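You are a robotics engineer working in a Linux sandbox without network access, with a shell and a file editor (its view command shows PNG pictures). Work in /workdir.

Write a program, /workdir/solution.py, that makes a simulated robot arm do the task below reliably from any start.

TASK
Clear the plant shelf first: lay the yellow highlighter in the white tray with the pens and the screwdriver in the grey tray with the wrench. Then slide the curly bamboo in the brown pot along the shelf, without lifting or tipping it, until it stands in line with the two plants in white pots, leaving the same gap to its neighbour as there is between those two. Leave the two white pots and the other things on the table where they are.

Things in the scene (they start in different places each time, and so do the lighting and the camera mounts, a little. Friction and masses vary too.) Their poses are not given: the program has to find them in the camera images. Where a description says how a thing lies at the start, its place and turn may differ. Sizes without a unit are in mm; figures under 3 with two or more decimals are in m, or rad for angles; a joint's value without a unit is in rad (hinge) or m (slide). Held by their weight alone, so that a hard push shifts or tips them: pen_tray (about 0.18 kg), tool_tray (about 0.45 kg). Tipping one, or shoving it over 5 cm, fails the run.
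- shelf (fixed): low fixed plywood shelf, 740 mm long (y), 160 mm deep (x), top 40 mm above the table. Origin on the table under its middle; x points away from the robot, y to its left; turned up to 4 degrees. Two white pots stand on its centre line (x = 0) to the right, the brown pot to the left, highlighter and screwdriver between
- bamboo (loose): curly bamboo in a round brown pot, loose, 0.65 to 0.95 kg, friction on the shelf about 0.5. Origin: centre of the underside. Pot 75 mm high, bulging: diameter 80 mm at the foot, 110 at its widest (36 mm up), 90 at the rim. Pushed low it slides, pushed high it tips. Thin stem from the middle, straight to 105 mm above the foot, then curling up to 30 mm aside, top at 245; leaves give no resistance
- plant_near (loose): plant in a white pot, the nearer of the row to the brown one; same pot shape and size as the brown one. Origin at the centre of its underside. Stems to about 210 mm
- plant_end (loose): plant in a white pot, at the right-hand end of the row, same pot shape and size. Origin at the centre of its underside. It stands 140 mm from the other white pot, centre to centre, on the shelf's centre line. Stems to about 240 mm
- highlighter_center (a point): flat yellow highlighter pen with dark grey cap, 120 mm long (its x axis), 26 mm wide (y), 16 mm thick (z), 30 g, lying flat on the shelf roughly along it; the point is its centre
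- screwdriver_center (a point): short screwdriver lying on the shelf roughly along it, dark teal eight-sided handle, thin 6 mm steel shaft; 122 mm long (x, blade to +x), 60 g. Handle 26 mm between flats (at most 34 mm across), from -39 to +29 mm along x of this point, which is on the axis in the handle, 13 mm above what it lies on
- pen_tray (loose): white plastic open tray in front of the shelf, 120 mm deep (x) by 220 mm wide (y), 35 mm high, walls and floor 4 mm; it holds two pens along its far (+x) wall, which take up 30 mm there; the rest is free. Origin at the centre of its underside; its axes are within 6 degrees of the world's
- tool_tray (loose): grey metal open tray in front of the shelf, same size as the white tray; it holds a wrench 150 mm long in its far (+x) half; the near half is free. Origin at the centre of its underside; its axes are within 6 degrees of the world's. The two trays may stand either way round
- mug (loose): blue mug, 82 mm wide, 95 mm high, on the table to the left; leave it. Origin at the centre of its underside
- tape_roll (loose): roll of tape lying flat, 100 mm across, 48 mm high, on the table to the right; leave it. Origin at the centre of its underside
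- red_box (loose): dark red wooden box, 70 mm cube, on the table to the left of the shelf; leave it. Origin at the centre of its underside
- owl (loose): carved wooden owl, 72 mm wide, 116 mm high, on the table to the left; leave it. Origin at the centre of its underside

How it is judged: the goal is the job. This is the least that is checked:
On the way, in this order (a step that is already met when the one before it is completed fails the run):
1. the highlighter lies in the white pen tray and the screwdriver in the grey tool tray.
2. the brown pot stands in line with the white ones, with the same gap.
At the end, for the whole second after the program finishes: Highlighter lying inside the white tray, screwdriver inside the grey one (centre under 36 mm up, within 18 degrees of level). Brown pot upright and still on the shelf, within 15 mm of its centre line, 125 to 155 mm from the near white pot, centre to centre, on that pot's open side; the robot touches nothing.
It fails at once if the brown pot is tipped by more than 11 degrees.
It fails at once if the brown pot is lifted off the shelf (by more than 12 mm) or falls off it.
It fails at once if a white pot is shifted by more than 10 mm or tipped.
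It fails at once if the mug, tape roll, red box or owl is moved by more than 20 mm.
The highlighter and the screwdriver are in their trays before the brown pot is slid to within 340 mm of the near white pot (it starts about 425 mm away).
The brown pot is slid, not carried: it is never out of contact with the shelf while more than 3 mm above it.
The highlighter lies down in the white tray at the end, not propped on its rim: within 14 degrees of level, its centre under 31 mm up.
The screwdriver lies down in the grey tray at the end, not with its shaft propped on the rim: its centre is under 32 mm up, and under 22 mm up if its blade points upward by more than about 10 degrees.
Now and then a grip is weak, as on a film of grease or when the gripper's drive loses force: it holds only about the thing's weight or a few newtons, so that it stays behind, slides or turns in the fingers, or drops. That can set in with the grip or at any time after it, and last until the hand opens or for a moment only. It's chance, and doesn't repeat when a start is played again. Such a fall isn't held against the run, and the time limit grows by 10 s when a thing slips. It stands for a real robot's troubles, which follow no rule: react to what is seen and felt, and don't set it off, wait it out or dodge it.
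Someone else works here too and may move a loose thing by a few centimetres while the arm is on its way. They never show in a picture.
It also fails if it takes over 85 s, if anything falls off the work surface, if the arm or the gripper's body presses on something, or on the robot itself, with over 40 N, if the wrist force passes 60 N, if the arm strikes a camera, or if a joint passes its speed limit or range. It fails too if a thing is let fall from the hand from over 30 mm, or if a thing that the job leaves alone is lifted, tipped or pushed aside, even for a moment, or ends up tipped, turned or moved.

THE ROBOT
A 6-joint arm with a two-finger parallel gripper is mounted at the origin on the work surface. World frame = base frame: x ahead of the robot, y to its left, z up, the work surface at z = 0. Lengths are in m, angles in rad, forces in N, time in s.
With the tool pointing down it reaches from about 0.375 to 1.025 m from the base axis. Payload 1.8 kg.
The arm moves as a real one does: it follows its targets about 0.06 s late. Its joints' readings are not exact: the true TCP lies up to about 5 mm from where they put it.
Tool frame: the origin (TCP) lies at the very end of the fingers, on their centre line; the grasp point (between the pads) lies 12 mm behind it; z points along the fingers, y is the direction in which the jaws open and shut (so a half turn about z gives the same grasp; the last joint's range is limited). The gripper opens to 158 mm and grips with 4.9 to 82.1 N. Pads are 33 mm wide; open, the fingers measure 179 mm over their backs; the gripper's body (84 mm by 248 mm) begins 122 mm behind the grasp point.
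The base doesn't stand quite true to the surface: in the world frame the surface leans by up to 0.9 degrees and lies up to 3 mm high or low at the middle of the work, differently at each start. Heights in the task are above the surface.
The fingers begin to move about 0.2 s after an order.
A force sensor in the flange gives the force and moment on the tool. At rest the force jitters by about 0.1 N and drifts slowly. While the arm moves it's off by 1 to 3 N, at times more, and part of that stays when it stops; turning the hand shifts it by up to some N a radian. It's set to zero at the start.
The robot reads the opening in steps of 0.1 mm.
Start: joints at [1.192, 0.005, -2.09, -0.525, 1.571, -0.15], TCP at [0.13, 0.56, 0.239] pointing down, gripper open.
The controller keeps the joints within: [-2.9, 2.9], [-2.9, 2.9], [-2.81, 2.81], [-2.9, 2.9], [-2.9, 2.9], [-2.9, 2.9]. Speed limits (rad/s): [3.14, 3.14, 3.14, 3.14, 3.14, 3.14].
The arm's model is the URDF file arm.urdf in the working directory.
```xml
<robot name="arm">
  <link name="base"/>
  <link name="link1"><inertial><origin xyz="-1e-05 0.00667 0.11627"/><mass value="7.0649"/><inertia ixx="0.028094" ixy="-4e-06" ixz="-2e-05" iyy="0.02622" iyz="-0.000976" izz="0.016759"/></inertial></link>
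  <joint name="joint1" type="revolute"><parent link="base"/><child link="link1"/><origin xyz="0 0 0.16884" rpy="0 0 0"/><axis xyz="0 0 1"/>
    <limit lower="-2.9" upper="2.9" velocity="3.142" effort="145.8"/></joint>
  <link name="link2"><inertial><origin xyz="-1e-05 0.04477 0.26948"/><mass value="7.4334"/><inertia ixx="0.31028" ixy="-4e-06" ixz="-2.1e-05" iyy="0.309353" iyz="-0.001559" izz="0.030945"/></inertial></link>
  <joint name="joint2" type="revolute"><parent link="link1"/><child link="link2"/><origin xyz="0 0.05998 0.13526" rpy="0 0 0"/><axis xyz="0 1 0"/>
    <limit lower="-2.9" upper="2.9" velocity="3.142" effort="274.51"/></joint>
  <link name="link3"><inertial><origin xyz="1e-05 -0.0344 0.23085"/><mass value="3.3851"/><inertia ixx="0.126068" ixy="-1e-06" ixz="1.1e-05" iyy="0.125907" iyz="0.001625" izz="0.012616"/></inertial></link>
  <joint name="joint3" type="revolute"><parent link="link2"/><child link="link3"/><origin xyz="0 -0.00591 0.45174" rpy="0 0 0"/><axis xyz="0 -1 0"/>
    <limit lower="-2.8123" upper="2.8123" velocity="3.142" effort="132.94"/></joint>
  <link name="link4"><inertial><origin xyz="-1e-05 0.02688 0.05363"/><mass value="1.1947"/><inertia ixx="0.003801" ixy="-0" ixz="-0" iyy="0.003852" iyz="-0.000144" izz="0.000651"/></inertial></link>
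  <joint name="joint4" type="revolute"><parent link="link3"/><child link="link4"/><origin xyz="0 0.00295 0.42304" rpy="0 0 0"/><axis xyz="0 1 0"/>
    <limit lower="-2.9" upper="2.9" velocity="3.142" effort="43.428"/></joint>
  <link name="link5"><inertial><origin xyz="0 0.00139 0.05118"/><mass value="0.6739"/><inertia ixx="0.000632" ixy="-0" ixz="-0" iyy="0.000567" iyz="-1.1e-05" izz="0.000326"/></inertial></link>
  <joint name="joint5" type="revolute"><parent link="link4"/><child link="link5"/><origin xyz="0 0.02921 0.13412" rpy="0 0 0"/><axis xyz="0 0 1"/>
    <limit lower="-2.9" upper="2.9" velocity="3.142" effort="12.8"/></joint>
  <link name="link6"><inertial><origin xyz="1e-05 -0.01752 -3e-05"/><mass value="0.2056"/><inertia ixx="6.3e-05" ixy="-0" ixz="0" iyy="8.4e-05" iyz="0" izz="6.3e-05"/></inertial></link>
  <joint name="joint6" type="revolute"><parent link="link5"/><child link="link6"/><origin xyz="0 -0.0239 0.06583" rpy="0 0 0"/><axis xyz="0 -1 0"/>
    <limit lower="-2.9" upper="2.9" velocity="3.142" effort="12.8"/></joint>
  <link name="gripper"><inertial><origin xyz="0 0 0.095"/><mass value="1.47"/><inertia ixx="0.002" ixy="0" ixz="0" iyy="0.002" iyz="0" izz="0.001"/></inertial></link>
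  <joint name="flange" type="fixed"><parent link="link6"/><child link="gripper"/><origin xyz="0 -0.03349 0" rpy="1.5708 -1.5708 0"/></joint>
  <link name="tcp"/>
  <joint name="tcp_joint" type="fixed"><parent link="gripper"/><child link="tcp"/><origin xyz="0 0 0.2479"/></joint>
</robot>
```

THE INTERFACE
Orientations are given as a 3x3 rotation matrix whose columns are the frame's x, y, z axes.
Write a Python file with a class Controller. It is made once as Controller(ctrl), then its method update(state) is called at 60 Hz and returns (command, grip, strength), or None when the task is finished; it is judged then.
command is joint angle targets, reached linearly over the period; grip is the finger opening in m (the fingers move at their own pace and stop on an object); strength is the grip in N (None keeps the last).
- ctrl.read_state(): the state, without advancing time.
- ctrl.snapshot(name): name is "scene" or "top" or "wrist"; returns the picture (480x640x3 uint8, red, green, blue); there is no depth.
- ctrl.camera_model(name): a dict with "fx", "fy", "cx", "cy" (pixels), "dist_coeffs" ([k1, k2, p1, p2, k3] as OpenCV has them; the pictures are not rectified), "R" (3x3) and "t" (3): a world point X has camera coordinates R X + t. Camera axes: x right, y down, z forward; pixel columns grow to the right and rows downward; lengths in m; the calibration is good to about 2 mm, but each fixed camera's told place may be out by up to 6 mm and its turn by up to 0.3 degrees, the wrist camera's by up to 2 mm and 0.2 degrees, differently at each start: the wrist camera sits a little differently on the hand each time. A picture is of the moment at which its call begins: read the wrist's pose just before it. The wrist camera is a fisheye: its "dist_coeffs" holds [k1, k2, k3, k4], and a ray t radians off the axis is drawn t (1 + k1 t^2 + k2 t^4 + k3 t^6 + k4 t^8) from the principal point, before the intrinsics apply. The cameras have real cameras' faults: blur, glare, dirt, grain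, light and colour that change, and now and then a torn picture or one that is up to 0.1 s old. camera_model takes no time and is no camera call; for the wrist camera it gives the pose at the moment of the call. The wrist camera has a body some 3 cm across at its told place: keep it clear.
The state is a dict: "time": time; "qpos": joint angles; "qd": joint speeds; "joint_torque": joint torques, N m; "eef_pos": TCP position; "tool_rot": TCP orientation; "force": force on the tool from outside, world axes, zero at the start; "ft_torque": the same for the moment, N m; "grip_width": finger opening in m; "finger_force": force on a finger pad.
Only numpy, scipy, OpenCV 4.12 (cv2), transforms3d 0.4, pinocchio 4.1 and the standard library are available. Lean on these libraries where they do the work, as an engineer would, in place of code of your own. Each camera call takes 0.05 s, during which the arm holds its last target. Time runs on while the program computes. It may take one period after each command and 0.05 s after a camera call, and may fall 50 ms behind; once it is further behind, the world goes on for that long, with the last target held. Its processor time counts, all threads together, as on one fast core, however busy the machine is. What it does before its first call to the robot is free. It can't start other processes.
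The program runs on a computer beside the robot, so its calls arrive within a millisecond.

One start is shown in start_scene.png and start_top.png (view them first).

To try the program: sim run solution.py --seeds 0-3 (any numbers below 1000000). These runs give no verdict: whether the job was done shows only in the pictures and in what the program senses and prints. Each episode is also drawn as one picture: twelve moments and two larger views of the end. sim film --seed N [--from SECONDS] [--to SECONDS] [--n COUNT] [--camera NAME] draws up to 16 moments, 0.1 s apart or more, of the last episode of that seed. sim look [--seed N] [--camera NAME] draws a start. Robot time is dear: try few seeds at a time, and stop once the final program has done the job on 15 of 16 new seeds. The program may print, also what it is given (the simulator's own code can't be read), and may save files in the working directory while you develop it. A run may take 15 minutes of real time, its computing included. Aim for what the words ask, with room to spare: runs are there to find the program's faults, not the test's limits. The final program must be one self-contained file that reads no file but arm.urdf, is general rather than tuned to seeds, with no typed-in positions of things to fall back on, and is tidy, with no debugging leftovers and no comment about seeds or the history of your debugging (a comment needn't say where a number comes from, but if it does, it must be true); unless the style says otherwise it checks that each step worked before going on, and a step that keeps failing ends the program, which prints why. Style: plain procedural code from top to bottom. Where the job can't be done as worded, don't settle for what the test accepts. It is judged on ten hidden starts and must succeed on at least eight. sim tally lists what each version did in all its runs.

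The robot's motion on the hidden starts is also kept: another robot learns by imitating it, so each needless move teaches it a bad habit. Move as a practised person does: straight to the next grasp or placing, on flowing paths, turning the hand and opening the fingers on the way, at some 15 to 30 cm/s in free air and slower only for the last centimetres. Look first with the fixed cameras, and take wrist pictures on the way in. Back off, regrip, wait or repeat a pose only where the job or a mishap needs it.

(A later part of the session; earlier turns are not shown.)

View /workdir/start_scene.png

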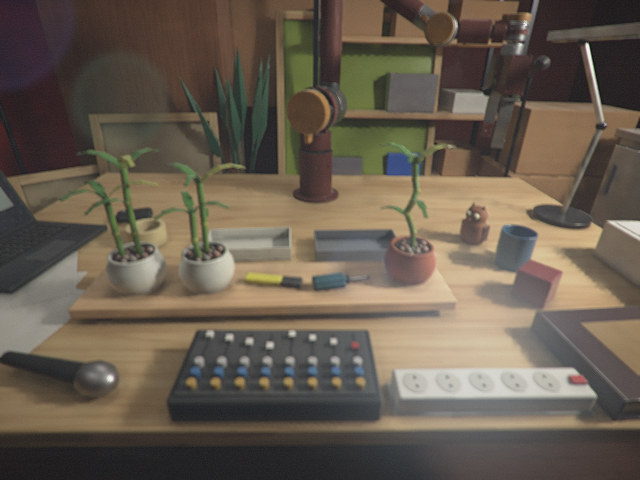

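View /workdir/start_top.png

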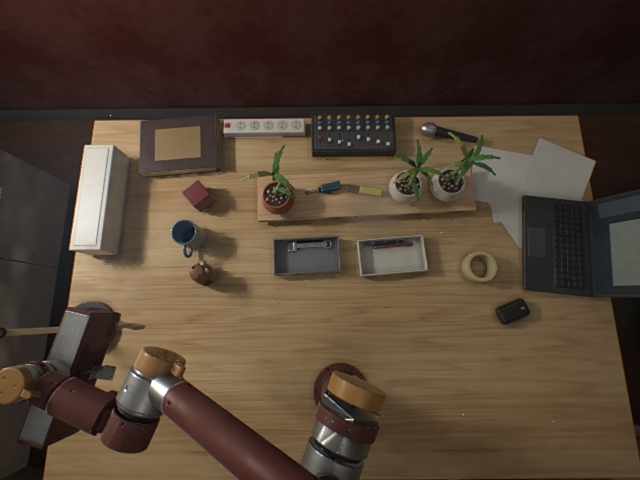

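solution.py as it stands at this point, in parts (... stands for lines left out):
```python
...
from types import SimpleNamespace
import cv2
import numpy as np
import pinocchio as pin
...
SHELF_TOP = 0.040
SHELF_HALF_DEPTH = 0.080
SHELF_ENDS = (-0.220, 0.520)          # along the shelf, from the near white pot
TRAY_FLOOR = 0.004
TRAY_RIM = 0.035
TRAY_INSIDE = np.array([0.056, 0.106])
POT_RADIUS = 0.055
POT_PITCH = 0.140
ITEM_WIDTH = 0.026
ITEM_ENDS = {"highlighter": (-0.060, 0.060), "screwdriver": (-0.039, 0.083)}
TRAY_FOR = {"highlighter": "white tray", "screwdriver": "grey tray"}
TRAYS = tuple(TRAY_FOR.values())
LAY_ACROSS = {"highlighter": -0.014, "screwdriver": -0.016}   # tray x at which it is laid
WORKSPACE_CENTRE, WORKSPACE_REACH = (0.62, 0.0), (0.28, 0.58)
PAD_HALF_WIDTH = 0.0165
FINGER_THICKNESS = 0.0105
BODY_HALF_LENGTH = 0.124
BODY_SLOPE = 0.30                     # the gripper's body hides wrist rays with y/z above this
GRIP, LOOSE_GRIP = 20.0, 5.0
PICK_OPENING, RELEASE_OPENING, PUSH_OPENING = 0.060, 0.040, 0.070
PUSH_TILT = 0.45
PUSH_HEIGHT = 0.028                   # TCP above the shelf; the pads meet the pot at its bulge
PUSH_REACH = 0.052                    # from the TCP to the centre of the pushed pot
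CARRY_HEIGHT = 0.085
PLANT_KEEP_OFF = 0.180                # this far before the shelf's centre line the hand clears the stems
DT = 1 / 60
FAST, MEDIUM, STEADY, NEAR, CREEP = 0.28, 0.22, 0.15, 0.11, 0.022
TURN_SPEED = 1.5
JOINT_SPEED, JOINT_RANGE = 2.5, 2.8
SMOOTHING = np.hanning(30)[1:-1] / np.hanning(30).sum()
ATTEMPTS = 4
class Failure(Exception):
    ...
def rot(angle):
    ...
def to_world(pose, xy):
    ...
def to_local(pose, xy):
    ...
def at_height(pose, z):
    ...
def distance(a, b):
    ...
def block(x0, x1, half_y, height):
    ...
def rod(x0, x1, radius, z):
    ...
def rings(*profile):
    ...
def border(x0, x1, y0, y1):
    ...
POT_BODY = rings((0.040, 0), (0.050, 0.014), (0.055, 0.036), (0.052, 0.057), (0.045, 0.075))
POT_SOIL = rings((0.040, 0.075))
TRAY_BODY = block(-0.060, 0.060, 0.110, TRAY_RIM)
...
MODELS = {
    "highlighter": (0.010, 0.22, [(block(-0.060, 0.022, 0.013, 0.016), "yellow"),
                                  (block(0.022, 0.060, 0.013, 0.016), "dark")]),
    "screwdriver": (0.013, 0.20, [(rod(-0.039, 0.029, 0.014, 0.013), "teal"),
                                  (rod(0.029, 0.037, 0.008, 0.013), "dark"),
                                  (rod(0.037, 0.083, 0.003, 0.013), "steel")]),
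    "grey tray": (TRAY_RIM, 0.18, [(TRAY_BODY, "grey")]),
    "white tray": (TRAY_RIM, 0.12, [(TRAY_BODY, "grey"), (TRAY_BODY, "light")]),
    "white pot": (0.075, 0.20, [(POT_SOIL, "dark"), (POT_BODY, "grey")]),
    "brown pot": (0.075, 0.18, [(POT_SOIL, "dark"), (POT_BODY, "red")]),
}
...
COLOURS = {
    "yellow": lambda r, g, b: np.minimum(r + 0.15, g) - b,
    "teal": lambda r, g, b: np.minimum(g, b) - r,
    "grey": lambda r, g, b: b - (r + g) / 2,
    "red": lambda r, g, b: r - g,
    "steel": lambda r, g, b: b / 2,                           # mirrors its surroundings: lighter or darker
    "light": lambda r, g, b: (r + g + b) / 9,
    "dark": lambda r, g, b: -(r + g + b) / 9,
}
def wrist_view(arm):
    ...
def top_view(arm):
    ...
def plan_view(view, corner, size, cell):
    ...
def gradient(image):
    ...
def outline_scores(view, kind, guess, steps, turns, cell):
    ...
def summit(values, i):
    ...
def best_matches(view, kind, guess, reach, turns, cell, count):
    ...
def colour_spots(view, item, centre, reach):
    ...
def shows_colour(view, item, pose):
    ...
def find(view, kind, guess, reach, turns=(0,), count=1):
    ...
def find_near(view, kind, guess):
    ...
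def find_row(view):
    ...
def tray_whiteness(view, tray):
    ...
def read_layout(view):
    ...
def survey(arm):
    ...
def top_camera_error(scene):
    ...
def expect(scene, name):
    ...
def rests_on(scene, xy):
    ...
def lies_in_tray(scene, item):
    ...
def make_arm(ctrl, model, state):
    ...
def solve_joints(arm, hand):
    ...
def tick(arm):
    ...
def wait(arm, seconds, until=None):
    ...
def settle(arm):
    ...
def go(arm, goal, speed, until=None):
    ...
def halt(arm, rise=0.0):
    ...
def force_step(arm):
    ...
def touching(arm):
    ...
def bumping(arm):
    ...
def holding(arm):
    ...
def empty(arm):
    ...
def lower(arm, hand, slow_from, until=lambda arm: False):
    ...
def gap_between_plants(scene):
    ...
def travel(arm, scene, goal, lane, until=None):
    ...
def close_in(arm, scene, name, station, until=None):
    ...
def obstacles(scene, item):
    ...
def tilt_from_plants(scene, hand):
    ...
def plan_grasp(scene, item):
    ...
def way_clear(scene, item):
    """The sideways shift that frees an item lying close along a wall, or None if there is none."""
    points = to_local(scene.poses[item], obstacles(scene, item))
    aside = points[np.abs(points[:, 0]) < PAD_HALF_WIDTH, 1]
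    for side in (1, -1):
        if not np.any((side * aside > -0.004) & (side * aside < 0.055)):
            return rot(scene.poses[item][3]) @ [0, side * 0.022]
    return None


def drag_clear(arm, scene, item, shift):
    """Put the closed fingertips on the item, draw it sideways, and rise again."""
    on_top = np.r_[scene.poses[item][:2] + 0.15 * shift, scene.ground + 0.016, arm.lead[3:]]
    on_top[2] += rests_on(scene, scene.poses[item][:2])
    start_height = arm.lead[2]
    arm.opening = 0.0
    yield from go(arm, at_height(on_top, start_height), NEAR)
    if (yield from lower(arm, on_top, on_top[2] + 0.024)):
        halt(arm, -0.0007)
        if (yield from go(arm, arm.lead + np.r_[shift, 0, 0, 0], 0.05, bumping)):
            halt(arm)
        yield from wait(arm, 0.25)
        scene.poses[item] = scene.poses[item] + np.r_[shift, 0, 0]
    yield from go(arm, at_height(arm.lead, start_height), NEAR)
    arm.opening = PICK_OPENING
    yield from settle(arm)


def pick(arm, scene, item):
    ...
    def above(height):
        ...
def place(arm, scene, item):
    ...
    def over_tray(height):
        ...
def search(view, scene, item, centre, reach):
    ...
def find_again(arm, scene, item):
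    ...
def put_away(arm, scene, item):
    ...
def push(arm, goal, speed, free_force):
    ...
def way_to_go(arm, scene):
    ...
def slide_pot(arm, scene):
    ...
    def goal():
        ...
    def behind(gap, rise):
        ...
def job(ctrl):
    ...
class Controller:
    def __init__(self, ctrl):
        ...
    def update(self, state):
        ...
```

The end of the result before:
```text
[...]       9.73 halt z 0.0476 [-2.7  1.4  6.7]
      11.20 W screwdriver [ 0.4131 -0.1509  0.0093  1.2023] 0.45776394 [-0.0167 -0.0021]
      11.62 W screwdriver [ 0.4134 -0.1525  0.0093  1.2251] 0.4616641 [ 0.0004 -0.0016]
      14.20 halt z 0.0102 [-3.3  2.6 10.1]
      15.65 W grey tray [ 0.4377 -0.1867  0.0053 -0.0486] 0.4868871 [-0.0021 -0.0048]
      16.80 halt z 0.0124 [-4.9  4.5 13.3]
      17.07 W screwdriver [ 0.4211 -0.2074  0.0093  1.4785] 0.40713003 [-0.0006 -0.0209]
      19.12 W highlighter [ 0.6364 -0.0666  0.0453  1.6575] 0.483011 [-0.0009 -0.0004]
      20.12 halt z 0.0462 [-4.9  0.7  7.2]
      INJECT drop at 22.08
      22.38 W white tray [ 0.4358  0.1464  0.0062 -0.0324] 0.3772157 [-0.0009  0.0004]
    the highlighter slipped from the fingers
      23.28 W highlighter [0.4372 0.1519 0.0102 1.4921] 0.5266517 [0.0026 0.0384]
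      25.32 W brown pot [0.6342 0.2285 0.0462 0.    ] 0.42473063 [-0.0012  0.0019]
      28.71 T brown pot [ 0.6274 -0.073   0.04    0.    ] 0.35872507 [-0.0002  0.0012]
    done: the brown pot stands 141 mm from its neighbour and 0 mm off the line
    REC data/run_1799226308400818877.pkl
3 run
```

```bash
cd /workdir; python - <<'E'
s=open('solution.py').read()
i=s.index("    for side in (1, -1):"); j=s.index("def drag_clear(")
s=s[:i]+'''    left, right = aside[aside > 0].min(initial=0.060), -aside[aside <= 0].max(initial=-0.060)
    if left + right < 0.060 or min(left, right) < 0.004 or abs(left - right) < 0.012:
        return None
    return rot(scene.poses[item][3]) @ [0, (left - right) / 2]


'''+s[j:]
open('solution.py','w').write(s)
E
sed -n '225,700p' solution.py; awk 'length>120' solution.py
```

```bash
cd /workdir; sim film --seed 16 --from 25 --to 30.5 --n 12 --camera scene
```

```text
    """Up to three places with a patch of the item's main colour that is no wider than the item."""
    height, _, ((_, colour), *_) = MODELS[item]
    cell = 0.003
    corner = centre[:3] + [-reach, -reach, height]
    logs, in_sight = plan_view(view, corner, [int(2 * reach / cell)] * 2, cell)
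    tint = COLOURS[colour](*cv2.split(logs - np.median(logs[in_sight], axis=0)))
    narrow = cv2.morphologyEx(tint, cv2.MORPH_TOPHAT, np.ones((17, 17), np.uint8)) * in_sight
    strength = cv2.blur(cv2.erode(narrow, np.ones((3, 3), np.uint8)), (5, 5))
    spots = []
    for _ in range(3):
        _, peak, _, cell_index = cv2.minMaxLoc(strength)
        if peak > 0.10:
            spots.append(corner[:2] + np.multiply(cell_index, cell))
        cv2.circle(strength, cell_index, int(0.07 / cell), 0, -1)
    return spots


def shows_colour(view, item, pose):
    """Whether the item's main part has its colour at this pose, and more so than what is on either side."""
    height, _, ((points, colour), *_) = MODELS[item]
    logs, _ = plan_view(view, pose[:3] + [-0.09, -0.09, height], (90, 90), 0.002)
    strips = []
    for ys in ((-0.007, 0, 0.007), (-0.026, -0.021), (0.021, 0.026)):
        samples = [[x, y] for x in np.linspace(points[:, 0].min(), points[:, 0].max(), 11)[1:-1] for y in ys]
        columns, rows = np.round((to_world(pose, samples) - pose[:2] + 0.09) / 0.002).astype(int).T
        strips.append(np.median(logs[rows, columns], axis=0))
    own, *sides = strips
    return all(COLOURS[colour](*(own - other)) > 0.12 for other in [0, *sides])


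def find(view, kind, guess, reach, turns=(0,), count=1):
    """Things of a kind within reach of a guess, as (pose, score), the best first. Turns are in degrees."""
    if kind in ITEM_ENDS:
        coarse, fine, fine_turns = 0.003, 0.0015, [-8, -4, 0, 4, 8]
    elif kind in TRAYS:
        coarse, fine, fine_turns = 0.004, 0.002, [-3, -1.5, 0, 1.5, 3]
    else:
        coarse, fine, fine_turns = 0.004, 0.0015, [0]
    found = []
    for rough, _ in best_matches(view, kind, guess, reach, np.radians(turns), coarse, count):
        pose, score = best_matches(view, kind, rough, 0.010, np.radians(fine_turns), fine, 1)[0]
        if score >= MODELS[kind][1]:
            found.append((pose, score))
    return sorted(found, key=lambda match: -match[1])


def find_near(view, kind, guess):
    """The pose of a thing that is within a few centimetres of the guess, or None."""
    turns = (-12, 0, 12, 168, 180, 192) if kind in ITEM_ENDS else (-5, 0, 5) if kind in TRAYS else (0,)
    found = find(view, kind, guess, 0.06, turns)
    return found[0][0] if found else None


# ---------------------------------------------------------------- the layout

def find_row(view):
    """The shelf's frame (origin at the near white pot, y along the row) and the brown pot, or None."""
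    whites = find(view, "white pot", np.r_[WORKSPACE_CENTRE, SHELF_TOP, 0], WORKSPACE_REACH, count=6)
    pairs = [(a + b, near, end) for near, a in whites for end, b in whites
             if abs(distance(near, end) - POT_PITCH) < 0.008 and near[1] - end[1] > 0.9 * POT_PITCH]
    if not pairs:
        return None
    _, near, end = max(pairs, key=lambda pair: pair[0])
    shelf = np.r_[near[:3], np.arctan2(end[0] - near[0], near[1] - end[1])]
    browns = find(view, "brown pot", np.r_[to_world(shelf, [0, 0.30]), SHELF_TOP, 0], (0.08, 0.22), count=2)
    return (shelf, browns[0][0]) if browns else None


def tray_whiteness(view, tray):
    logs, _ = plan_view(view, np.r_[tray[:2] - [0.035, 0.070], TRAY_FLOOR], (10, 35), 0.004)
    return np.median(logs)


def read_layout(view):
    """The shelf's frame and the poses of the things to work with, or None if one is not seen."""
    row = find_row(view)
    if row is None:
        return None
    shelf, brown = row
    before_shelf = np.r_[to_world(shelf, [-0.25, 0.22]), 0, 0]
    # Both trays are colourless against the wood, so the grey tray's model finds both.
    trays = find(view, "grey tray", before_shelf, (0.12, 0.40), (-4, 0, 4), count=2)
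    if len(trays) < 2 or distance(trays[0][0], trays[1][0]) < 0.2:
        return None
    grey, white = sorted((pose for pose, _ in trays), key=lambda pose: tray_whiteness(view, pose))
    poses = {"brown pot": brown, "white tray": white, "grey tray": grey}
    between = np.r_[(shelf[:3] + brown[:3]) / 2, np.pi / 2]
    for item in ITEM_ENDS:
        found = find(view, item, between, (0.08, 0.15), np.r_[-36:37:12, 144:217:12], count=2)
        if not found:
            return None
        poses[item] = found[0][0]
    return shelf, poses


def survey(arm):
    for _ in range(ATTEMPTS):
        layout = read_layout(top_view(arm))
        if layout:
            shelf, poses = layout
            return SimpleNamespace(shelf=shelf, poses=poses, from_top=dict(poses), ground=0.0, offsets={})
    raise Failure("the top camera does not show all the pots, trays and items")


def top_camera_error(scene):
    """What to add to a place seen by the top camera to get it as the hand sees it."""
    offsets = [offset for offset in scene.offsets.values() if np.linalg.norm(offset) < 0.018]
    return np.median(offsets, axis=0) if offsets else np.zeros(2)


def expect(scene, name):
    """Correct a pose from the survey by what the hand has learnt since."""
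    scene.poses[name] = scene.from_top[name] + np.r_[top_camera_error(scene), scene.ground, 0]


def rests_on(scene, xy):
    """The height of the shelf, tray floor or table at a place."""
    across, along = to_local(scene.shelf, xy - top_camera_error(scene))
    if abs(across) < SHELF_HALF_DEPTH and SHELF_ENDS[0] < along < SHELF_ENDS[1]:
        return SHELF_TOP
    if any(np.all(np.abs(to_local(scene.poses[tray], xy)) < TRAY_INSIDE) for tray in TRAYS):
        return TRAY_FLOOR
    return 0.0


def lies_in_tray(scene, item):
    """Whether the item lies within its tray's walls and, for the flat highlighter, off the pens."""
    back, front = ITEM_ENDS[item]
    ends = to_local(scene.poses[TRAY_FOR[item]], to_world(scene.poses[item], [[back, 0], [front, 0]]))
    on_pens = item == "highlighter" and ends[:, 0].min() > 0.014
    return np.all(np.abs(ends) < TRAY_INSIDE - 0.002) and not on_pens


# ---------------------------------------------------------------- moving
# arm.lead runs along straight lines; the hand follows a moving average of it, which
# rounds the corners and eases every change of speed.

def make_arm(ctrl, model, state):
    heading = np.arctan2(state["tool_rot"][1, 0], state["tool_rot"][0, 0])
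    lead = np.r_[state["eef_pos"], heading, 0]
    return SimpleNamespace(ctrl=ctrl, state=state, model=model, data=model.createData(), joints=state["qpos"],
                           lead=lead, trail=np.tile(lead, (len(SMOOTHING), 1)),
                           forces=np.tile(state["force"], (14, 1)), opening=PICK_OPENING, strength=GRIP)


def solve_joints(arm, hand):
    goal = pin.SE3(pin.rpy.rpyToMatrix(np.pi, -hand[4], hand[3]), hand[:3])
    tcp = arm.model.getFrameId("tcp")
    joints = arm.joints
    for _ in range(3):
        jacobian = pin.computeFrameJacobian(arm.model, arm.data, joints, tcp)
        pin.framesForwardKinematics(arm.model, arm.data, joints)
        error = pin.log6(arm.data.oMf[tcp].actInv(goal)).vector
        joints = joints + np.linalg.solve(jacobian.T @ jacobian + 1e-6 * np.eye(6), jacobian.T @ error)
    change = np.clip(joints - arm.joints, -JOINT_SPEED * DT, JOINT_SPEED * DT)
    return np.clip(arm.joints + change, -JOINT_RANGE, JOINT_RANGE)


def tick(arm):
    arm.trail = np.vstack([arm.trail[1:], arm.lead])
    arm.joints = solve_joints(arm, SMOOTHING @ arm.trail)
    arm.state = yield arm.joints, arm.opening, arm.strength
    arm.forces = np.vstack([arm.forces[1:], arm.state["force"]])


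def wait(arm, seconds, until=None):
    for _ in range(round(seconds / DT)):
        yield from tick(arm)
        if until and until(arm):
            return


def settle(arm):
    yield from wait(arm, len(SMOOTHING) * DT)


def go(arm, goal, speed, until=None):
    """Lead the hand to a pose. Returns True if `until` came true and cut the move short."""
    start = arm.lead
    seconds = max(np.linalg.norm(goal[:3] - start[:3]) / speed, np.abs(goal[3:] - start[3:]).max() / TURN_SPEED)
    count = round(seconds / DT)
    for i in range(1, count + 1):
        arm.lead = start + (goal - start) * i / count
        yield from tick(arm)
        if until and until(arm):
            return True
    arm.lead = goal
    return False


def halt(arm, rise=0.0):
    """Stop at once where the hand is, or a little above."""
    arm.lead = at_height(SMOOTHING @ arm.trail, arm.state["eef_pos"][2] + rise)
    arm.trail[:] = arm.lead


def force_step(arm):
    """The change of force over the last fifth of a second, which leaves out the sensor's drift."""
    return arm.forces[-1] - arm.forces[:6].mean(axis=0)


def touching(arm):
    return force_step(arm)[2] > 4.0


def bumping(arm):
    return np.linalg.norm(force_step(arm)) > 15.0


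def holding(arm):
    return abs(arm.state["grip_width"] - ITEM_WIDTH) < 0.011


def empty(arm):
    return arm.state["grip_width"] < 0.012


def lower(arm, hand, slow_from, until=lambda arm: False):
    """Go down to a hand pose and a little beyond, slowly at the end. Returns True on a touch."""
    if arm.lead[2] > slow_from:
        if (yield from go(arm, at_height(hand, slow_from), NEAR, lambda arm: bumping(arm) or until(arm))):
            return not until(arm)
    stopped = yield from go(arm, at_height(hand, hand[2] - 0.022), CREEP, lambda arm: touching(arm) or until(arm))
    return stopped and not until(arm)


def gap_between_plants(scene):
    """The stretch of the shelf along which the hand, with an item in it, clears the plants."""
    brown = to_local(scene.shelf, scene.poses["brown pot"][:2])[1]
    return 0.140, max(brown - 0.155, 0.140)


def travel(arm, scene, goal, lane, until=None):
    """Go to or from the shelf, passing the plants square to it and within a stretch along it."""
    start, end = to_local(scene.shelf, arm.lead[:2]), to_local(scene.shelf, goal[:2])
    outer, inner = sorted([start, end], key=lambda place: place[0])
    across = max(outer[0], -PLANT_KEEP_OFF)
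    if outer[0] < -0.12 and inner[0] > across + 0.06:
        share = (across - start[0]) / (end[0] - start[0])
        along = np.clip(start[1] + share * (end[1] - start[1]), min(lane[0], inner[1]), max(lane[1], inner[1]))
        place = to_world(scene.shelf, [across, along])
        before, after = distance(arm.lead, place), distance(place, goal)
        via = arm.lead + (goal - arm.lead) * before / (before + after)
        via[:2], via[3] = place, scene.shelf[3] - np.pi / 2
        if inner is end:
            via[2], via[4] = max(via[2], goal[2]), goal[4]
        if (yield from go(arm, via, FAST, until)):
            return True
        return (yield from go(arm, goal, MEDIUM, until))
    return (yield from go(arm, goal, MEDIUM, until))


def close_in(arm, scene, name, station, until=None):
    """Come to the hand pose that `station` gives for a thing, correcting it with the wrist camera.

    One picture will do if it shows the thing about where it was expected. Otherwise it
    has been moved, or the picture is bad, and two must agree. Returns whether that worked.
    """
    tolerance = 0.009 if scene.offsets else 0.013
    if (yield from go(arm, station(), NEAR, until)):
        return False
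    for _ in range(ATTEMPTS + 2):
        expected = scene.poses[name]
        seen = find_near(wrist_view(arm), name, expected)
        if seen is not None:
            scene.poses[name] = seen
            if (yield from go(arm, station(), NEAR, until)):
                return False
            if distance(seen, expected) < tolerance:
                scene.offsets.setdefault(name, seen[:2] - scene.from_top[name][:2])
                return True
            tolerance = 0.006
        yield from wait(arm, 0.2)
    return False


# ---------------------------------------------------------------- clearing the shelf

def obstacles(scene, item):
    """Outline points of all that the fingers must miss when they take the item."""
    points = [to_world(scene.poses[tray], border(-0.057, 0.057, -0.107, 0.107)) for tray in TRAYS]
    points += [to_world(pot, POT_BODY[:, :2]) for pot in (scene.shelf, scene.poses["brown pot"])]
    points += [to_world(scene.poses[other], border(*ends, -0.010, 0.010))
               for other, ends in ITEM_ENDS.items() if other != item]
    if rests_on(scene, scene.poses[item][:2]) < SHELF_TOP:
        edge = border(-SHELF_HALF_DEPTH, SHELF_HALF_DEPTH, *SHELF_ENDS)
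        points.append(to_world(scene.shelf, edge) + top_camera_error(scene))
    return np.vstack(points)


def tilt_from_plants(scene, hand):
    """The tilt that keeps the wrist camera and the gripper's body off the stems beside the hand."""
    tilt = 0.0
    for plant in (scene.shelf, scene.poses["brown pot"]):
        ahead, aside = to_local(hand, plant[:2])
        if ahead > 0 and abs(aside) < 0.08:
            tilt += np.clip((0.145 - ahead) / 0.22, 0, 0.3)
        elif abs(aside) < BODY_HALF_LENGTH + 0.04:
            tilt += np.sign(ahead) * np.clip((0.105 - abs(ahead)) / 0.14, 0, 0.3)
    return tilt


def plan_grasp(scene, item):
    """The hand pose with the fingertips down beside the item, their opening, and the room they have."""
    pose = scene.poses[item]
    points = to_local(pose, obstacles(scene, item))
    points = points[np.linalg.norm(points, axis=1) < 0.09]
    options = []
    for opening in (PICK_OPENING, 0.046, 0.036):
        slack = (opening - ITEM_WIDTH) / 2 - 0.003
        for shift in [(along, aside) for along in (0, -0.010, 0.010, -0.020, 0.020) for aside in (0, -slack, slack)]:
            beyond = np.abs(points - shift) - [PAD_HALF_WIDTH, opening / 2 + FINGER_THICKNESS]
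            room = beyond.max(axis=1).min(initial=0.008)
            options.append((room - 0.1 * np.abs(shift).sum() + 0.05 * opening, shift, opening, room))
    _, shift, opening, room = max(options, key=lambda option: option[0])
    least_yaw = np.arctan2(pose[1], pose[0]) - 2.6            # within the last joint's range
    hand = np.r_[to_world(pose, shift), 0, least_yaw + (pose[3] - least_yaw) % np.pi, 0]
    hand[4] = tilt_from_plants(scene, hand)
    hand[2] = rests_on(scene, pose[:2]) + scene.ground + PAD_HALF_WIDTH * abs(np.sin(hand[4]))
    return hand, opening, room


def way_clear(scene, item):
    """The sideways shift that frees an item lying close along a wall, or None if there is none."""
    points = to_local(scene.poses[item], obstacles(scene, item))
    aside = points[np.abs(points[:, 0]) < PAD_HALF_WIDTH, 1]
    left, right = aside[aside > 0].min(initial=0.060), -aside[aside <= 0].max(initial=-0.060)
    if left + right < 0.060 or min(left, right) < 0.004 or abs(left - right) < 0.012:
        return None
    return rot(scene.poses[item][3]) @ [0, (left - right) / 2]


def drag_clear(arm, scene, item, shift):
    """Put the closed fingertips on the item, draw it sideways, and rise again."""
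    on_top = np.r_[scene.poses[item][:2] + 0.15 * shift, scene.ground + 0.016, arm.lead[3:]]
    on_top[2] += rests_on(scene, scene.poses[item][:2])
    start_height = arm.lead[2]
    arm.opening = 0.0
    yield from go(arm, at_height(on_top, start_height), NEAR)
    if (yield from lower(arm, on_top, on_top[2] + 0.024)):
        halt(arm, -0.0007)
        if (yield from go(arm, arm.lead + np.r_[shift, 0, 0, 0], 0.05, bumping)):
            halt(arm)
        yield from wait(arm, 0.25)
        scene.poses[item] = scene.poses[item] + np.r_[shift, 0, 0]
    yield from go(arm, at_height(arm.lead, start_height), NEAR)
    arm.opening = PICK_OPENING
    yield from settle(arm)


def pick(arm, scene, item):
    """Take the item, with the fingertips just off what it lies on. Returns whether it is held."""
    def above(height):
        hand = plan_grasp(scene, item)[0]
        return at_height(hand, max(hand[2], scene.ground + TRAY_RIM) + height)

    arm.opening = plan_grasp(scene, item)[1]
    yield from travel(arm, scene, above(0.080), gap_between_plants(scene))
    if not (yield from close_in(arm, scene, item, lambda: above(0.040))):
        return False
    shift = way_clear(scene, item) if plan_grasp(scene, item)[2] < 0.004 else None
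    if shift is not None:
        yield from drag_clear(arm, scene, item, shift)
        if not (yield from close_in(arm, scene, item, lambda: above(0.040))):
            return False
    hand, arm.opening, room = plan_grasp(scene, item)
    slow_from = hand[2] + (0.008 if scene.ground else 0.013)
    if room < 0.004:
        slow_from = max(slow_from, scene.ground + SHELF_TOP + 0.008)
    if not (yield from lower(arm, hand, slow_from)):
        return False
    halt(arm, 0.0035)
    if rests_on(scene, hand[:2]) == SHELF_TOP:
        height_error = arm.state["eef_pos"][2] - hand[2]
        if height_error > 0.013:                              # a finger is on the item
            return False
        scene.ground += height_error
    arm.opening = 0.0
    yield from wait(arm, 0.8, lambda arm: arm.state["grip_width"] < ITEM_WIDTH + 0.003)
    yield from wait(arm, 0.08)
    wall_pinched = room < 0 and arm.state["grip_width"] > ITEM_WIDTH + 0.003
    return holding(arm) and not wall_pinched


def place(arm, scene, item):
    """Carry the held item to its tray and set it down. Returns False if it got away first."""
    tray = TRAY_FOR[item]
    tilt = arm.lead[4]
    item_turn = scene.poses[item][3] - arm.lead[3]
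    item_middle = to_local(arm.lead, to_world(scene.poses[item], [np.mean(ITEM_ENDS[item]), 0]))[0]

    def over_tray(height):
        spot = to_world(scene.poses[tray], [LAY_ACROSS[item], 0.3 * item_middle])
        return np.r_[spot, scene.ground + height, scene.poses[tray][3] - np.pi / 2, tilt]

    across, along = to_local(scene.shelf, arm.lead[:2])
    lane = gap_between_plants(scene)
    if abs(across) < SHELF_HALF_DEPTH:
        along = np.clip(along, *lane)
    lifted = np.r_[to_world(scene.shelf, [across, along]), scene.ground + CARRY_HEIGHT, arm.lead[3:]]
    if tray not in scene.offsets:
        expect(scene, tray)
    if ((yield from go(arm, at_height(arm.lead, lifted[2] - 0.020), STEADY, empty))
            or (yield from go(arm, lifted, STEADY, empty))
            or (yield from travel(arm, scene, over_tray(CARRY_HEIGHT + 0.005), lane, empty))):
        return False

    seen = yield from close_in(arm, scene, tray, lambda: over_tray(0.048), empty)
    if empty(arm):
        return False
    if not seen:
        raise Failure(f"the wrist camera does not find the {tray}")
    down = over_tray(TRAY_FLOOR + 0.003 + PAD_HALF_WIDTH * abs(np.sin(tilt)))
    yield from lower(arm, down, down[2] + 0.010, empty)
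    if empty(arm):
        return False
    halt(arm, 0.0015)
    if arm.lead[2] > down[2] + 0.012:
        # It has slid or turned in the fingers: held loosely, it is pressed flat before it is let go.
        arm.strength = LOOSE_GRIP
        yield from wait(arm, 0.25)
        yield from lower(arm, down, arm.lead[2])
        halt(arm, 0.0015)
    arm.opening, arm.strength = RELEASE_OPENING, GRIP
    yield from wait(arm, 0.6, lambda arm: arm.state["grip_width"] > RELEASE_OPENING - 0.004)
    scene.poses[item] = np.r_[arm.lead[:2], scene.ground + TRAY_FLOOR, arm.lead[3] + item_turn]
    return True


def search(view, scene, item, centre, reach):
    """The item's pose, lying any way round on the shelf, the table or a tray, or None."""
    found = []
    for level in (SHELF_TOP, TRAY_FLOOR):
        for spot in colour_spots(view, item, np.r_[centre, scene.ground + level], reach):
            if abs(rests_on(scene, spot) - level) < 0.01:
                guess = np.r_[spot, scene.ground + level, scene.poses[item][3]]
                found += find(view, item, guess, 0.035, np.arange(-180, 180, 15))
    found = [(pose, score) for pose, score in found if score > 0.28 and shows_colour(view, item, pose)]
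    return max(found, key=lambda match: match[1])[0] if found else None


def find_again(arm, scene, item):
    """After a miss or a slip: let go, rise, and look for the item with the fingers out of the way."""
    arm.opening = max(arm.opening, arm.state["grip_width"] + 0.008)
    arm.lead = SMOOTHING @ arm.trail
    if arm.state["finger_force"] > 2 and not empty(arm):
        yield from wait(arm, 0.3)
    for height, opening, reach in ((0.12, 0.125, 0.15), (0.22, PICK_OPENING, 0.26), (0.30, 0.150, 0.32)):
        yield from go(arm, at_height(arm.lead, scene.ground + height), MEDIUM)
        arm.opening = opening
        yield from settle(arm)
        pose = search(wrist_view(arm), scene, item, arm.lead[:2], reach)
        if pose is None and height > 0.2:
            pose = search(top_view(arm), scene, item, arm.lead[:2], reach)
        if pose is not None:
            scene.poses[item] = pose
            return
    raise Failure(f"the {item} is nowhere to be seen")


def put_away(arm, scene, item):
    expect(scene, item)
    for _ in range(ATTEMPTS + 1):
        if not (yield from pick(arm, scene, item)):
            print(f"missed the {item}")
        elif not (yield from place(arm, scene, item)):
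            print(f"the {item} slipped from the fingers")
        else:
            pose = find_near(wrist_view(arm), item, scene.poses[item])
            if pose is not None:
                scene.poses[item] = pose
                if lies_in_tray(scene, item):
                    yield from go(arm, at_height(arm.lead, scene.ground + 0.070), MEDIUM)
                    return
            print(f"the {item} is not seen lying in its tray")
        yield from find_again(arm, scene, item)
```

```text
picture: /workdir/pics/part_0_16.png
```

View /workdir/pics/part_0_16.png

```bash
cd /workdir; python - <<'E'
s=open('solution.py').read()
def rep(a,b):
    global s
    assert s.count(a)==1,a
    s=s.replace(a,b)
rep('''    arm.lead = SMOOTHING @ arm.trail
    if arm.state["finger_force"]''','''    if arm.lead[2] < arm.state["eef_pos"][2] - 0.003:         # on the way down, perhaps onto the item
        halt(arm)
    arm.lead = SMOOTHING @ arm.trail
    if arm.state["finger_force"]''')
rep('(0.30, 0.150, 0.32)','(0.30, 0.150, 0.45)')
rep('''    slow_from = hand[2] + (0.008 if scene.ground else 0.013)
''','''    slow_from = hand[2] + (0.008 if scene.ground else 0.013)  # more margin until the shelf has been felt
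''')
rep('''def survey(arm):
''','''def survey(arm):
    """The scene as the top camera sees it. `ground` and `offsets` gather the hand's corrections to it."""
''')
rep('''def put_away(arm, scene, item):
''','''def put_away(arm, scene, item):
    """Bring the item into its tray, starting afresh from wherever it is after a mishap."""
''')
open('solution.py','w').write(s)
E
sed -n '/^def put_away/,$p' solution.py; sim run solution.py --seeds 100-107 | grep -v drawn
```

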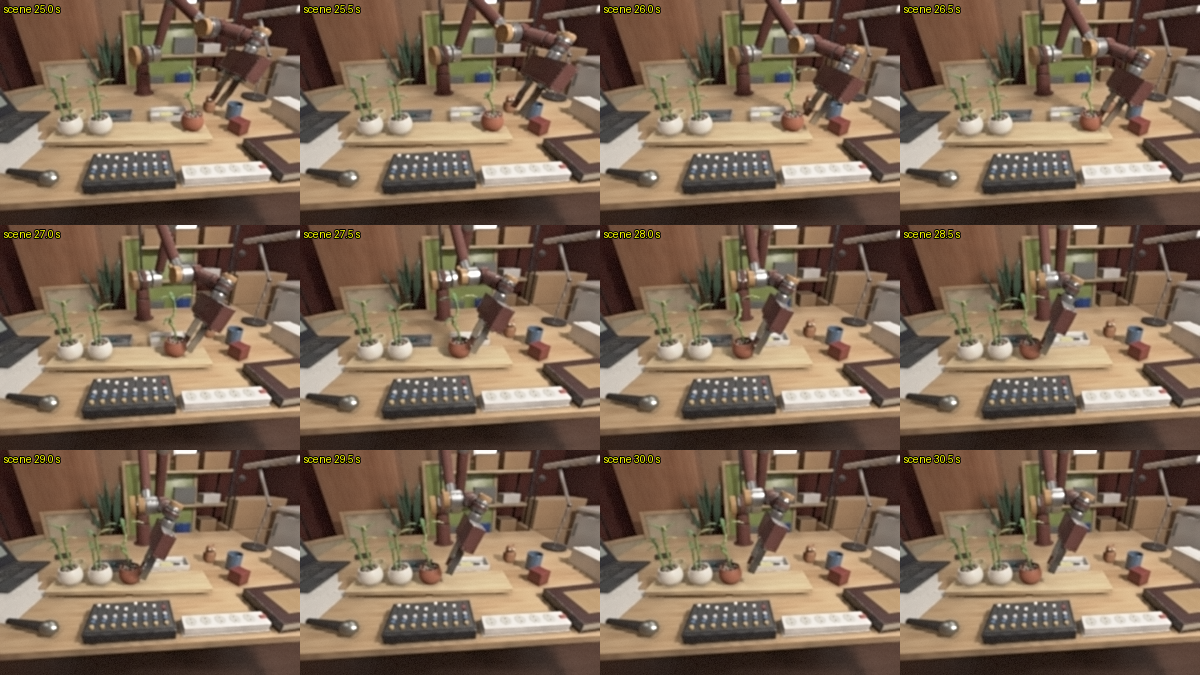

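```text
def put_away(arm, scene, item):
    """Bring the item into its tray, starting afresh from wherever it is after a mishap."""
    expect(scene, item)
    for _ in range(ATTEMPTS + 1):
        if not (yield from pick(arm, scene, item)):
            print(f"missed the {item}")
        elif not (yield from place(arm, scene, item)):
            print(f"the {item} slipped from the fingers")
        else:
            pose = find_near(wrist_view(arm), item, scene.poses[item])
            if pose is not None:
                scene.poses[item] = pose
                if lies_in_tray(scene, item):
                    yield from go(arm, at_height(arm.lead, scene.ground + 0.070), MEDIUM)
                    return
            print(f"the {item} is not seen lying in its tray")
        yield from find_again(arm, scene, item)
        if lies_in_tray(scene, item):
            return
    raise Failure(f"the {item} could not be laid in the {TRAY_FOR[item]}")


# ---------------------------------------------------------------- sliding the pot

def push(arm, goal, speed, free_force):
    """Push the pot until the TCP is over a place, following the shelf's lean by feel."""
    legs = int(distance(arm.lead, goal) / 0.025) + 1
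    for place_on_way in np.linspace(arm.lead[:2], goal[:2], legs + 1)[1:]:
        rise = np.clip(0.0002 * (arm.forces[:, 2].mean() - free_force[2]), -0.0007, 0.0007)
        hand = np.r_[place_on_way, arm.lead[2] + rise, arm.lead[3:]]
        if (yield from go(arm, hand, speed, lambda arm: np.linalg.norm(arm.forces[-1] - free_force) > 25)):
            halt(arm)
            raise Failure("the brown pot does not slide")


def way_to_go(arm, scene):
    """From the brown pot to its place, across and along the shelf, or None if it is not seen.

    The pot is compared with the row in one camera, so that the camera's error drops out.
    """
    guess = np.r_[to_world(arm.lead, [PUSH_REACH, 0]) - top_camera_error(scene), SHELF_TOP, 0]
    pot = find_near(top_view(arm), "brown pot", guess)
    if pot is None:
        pot = find_near(wrist_view(arm), "brown pot", guess + np.r_[top_camera_error(scene), scene.ground, 0])
        if pot is None:
            return None
        pot[:2] -= top_camera_error(scene)
    return np.array([0, POT_PITCH]) - to_local(scene.shelf, pot[:2])


def slide_pot(arm, scene):
    """Push the pot at its bulge with both fingertips, the hand leaning back from the stem."""
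    def goal():
        return to_world(scene.shelf, [0, POT_PITCH]) + top_camera_error(scene)

    def behind(gap, rise):
        pot = scene.poses["brown pot"][:2]
        way = (goal() - pot) / distance(goal(), pot)
        return np.r_[pot - (PUSH_REACH + gap) * way, scene.ground + SHELF_TOP + PUSH_HEIGHT + rise,
                     np.arctan2(way[1], way[0]), PUSH_TILT]

    expect(scene, "brown pot")
    arm.opening = PUSH_OPENING
    start = behind(0.060, 0.075)
    yield from travel(arm, scene, start, (to_local(scene.shelf, start[:2])[1], np.inf))
    if not (yield from close_in(arm, scene, "brown pot", lambda: behind(0.046, 0.035))):
        raise Failure("the wrist camera does not find the brown pot")
    yield from go(arm, behind(0.018, 0.004), NEAR)
    yield from go(arm, behind(0, 0.001), 0.06)
    free_force = arm.forces.mean(axis=0)
    way = rot(arm.lead[3])[:, 0]
    yield from push(arm, behind(-0.008, 0), 0.06, free_force)
    yield from push(arm, goal() - (PUSH_REACH + 0.012) * way, STEADY, free_force)
    yield from push(arm, goal() - PUSH_REACH * way, 0.06, free_force)

    for _ in range(ATTEMPTS):
        yield from settle(arm)
        miss = way_to_go(arm, scene)
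        if miss is not None:
            if miss[1] > -0.007:
                break
            yield from push(arm, arm.lead[:2] + rot(scene.shelf[3]) @ miss, 0.04, free_force)
    yield from go(arm, arm.lead + np.r_[-0.015 * way, 0, 0, 0], NEAR)
    yield from go(arm, arm.lead + np.r_[-0.025 * way, 0.030, 0, 0], STEADY)
    yield from settle(arm)
    if miss is None:
        raise Failure("the brown pot is not seen at its place")
    report = f"{1000 * (POT_PITCH - miss[1]):.0f} mm from its neighbour and {1000 * abs(miss[0]):.0f} mm off the line"
    if np.abs(miss).max() > 0.013:
        raise Failure("the brown pot stands " + report)
    print("done: the brown pot stands " + report)


# ---------------------------------------------------------------- the job

def job(ctrl):
    model = pin.buildModelFromUrdf("arm.urdf")
    arm = make_arm(ctrl, model, (yield))
    try:
        scene = survey(arm)
        # The left tray is filled last, since the push starts on that side.
        for item in sorted(ITEM_ENDS, key=lambda name: scene.poses[TRAY_FOR[name]][1]):
            yield from put_away(arm, scene, item)
        yield from slide_pot(arm, scene)
    except Failure as reason:
        print("gave up:", reason)


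class Controller:
    def __init__(self, ctrl):
        self.job = job(ctrl)
        next(self.job)

    def update(self, state):
        try:
            return self.job.send(state)
        except StopIteration:
            return None
seed 100: ran (23.32 s, 0.23 s of it while the program computed)
  peaks (forces smoothed over 0.04 s; joint_speed as a share of its limit): {'wrist_N': 10.11, 'joint_speed': 0.37}
  printed:
    done: the brown pot stands 141 mm from its neighbour and 1 mm off the line
seed 101: ran (23.52 s, 0.24 s of it while the program computed)
  peaks (forces smoothed over 0.04 s; joint_speed as a share of its limit): {'wrist_N': 8.44, 'joint_speed': 0.37}
  printed:
    done: the brown pot stands 142 mm from its neighbour and 1 mm off the line
seed 102: ran (25.85 s, 0.35 s of it while the program computed)
  peaks (forces smoothed over 0.04 s; joint_speed as a share of its limit): {'wrist_N': 10.0, 'joint_speed': 0.37}
  printed:
    the screwdriver is not seen lying in its tray
    done: the brown pot stands 137 mm from its neighbour and 1 mm off the line
seed 103: ran (28.47 s, 0.55 s of it while the program computed)
  peaks (forces smoothed over 0.04 s; joint_speed as a share of its limit): {'wrist_N': 10.31, 'joint_speed': 0.35}
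  printed:
    missed the screwdriver
    done: the brown pot stands 142 mm from its neighbour and 2 mm off the line
seed 104: ran (23.75 s, 0.23 s of it while the program computed)
  peaks (forces smoothed over 0.04 s; joint_speed as a share of its limit): {'wrist_N': 9.87, 'joint_speed': 0.34}
  printed:
    done: the brown pot stands 140 mm from its neighbour and 0 mm off the line
seed 105: ran (23.09 s, 0.23 s of it while the program computed)
  peaks (forces smoothed over 0.04 s; joint_speed as a share of its limit): {'wrist_N': 10.17, 'joint_speed': 0.37}
  printed:
    done: the brown pot stands 137 mm from its neighbour and 4 mm off the line
seed 106: ran (23.66 s, 0.23 s of it while the program computed)
  peaks (forces smoothed over 0.04 s; joint_speed as a share of its limit): {'wrist_N': 9.18, 'joint_speed': 0.36}
  printed:
    done: the brown pot stands 137 mm from its neighbour and 0 mm off the line
seed 107: ran (24.16 s, 0.23 s of it while the program computed)
  peaks (forces smoothed over 0.04 s; joint_speed as a share of its limit): {'wrist_N': 12.16, 'joint_speed': 0.44}
  printed:
    done: the brown pot stands 139 mm from its neighbour and 0 mm off the line
8 run
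```

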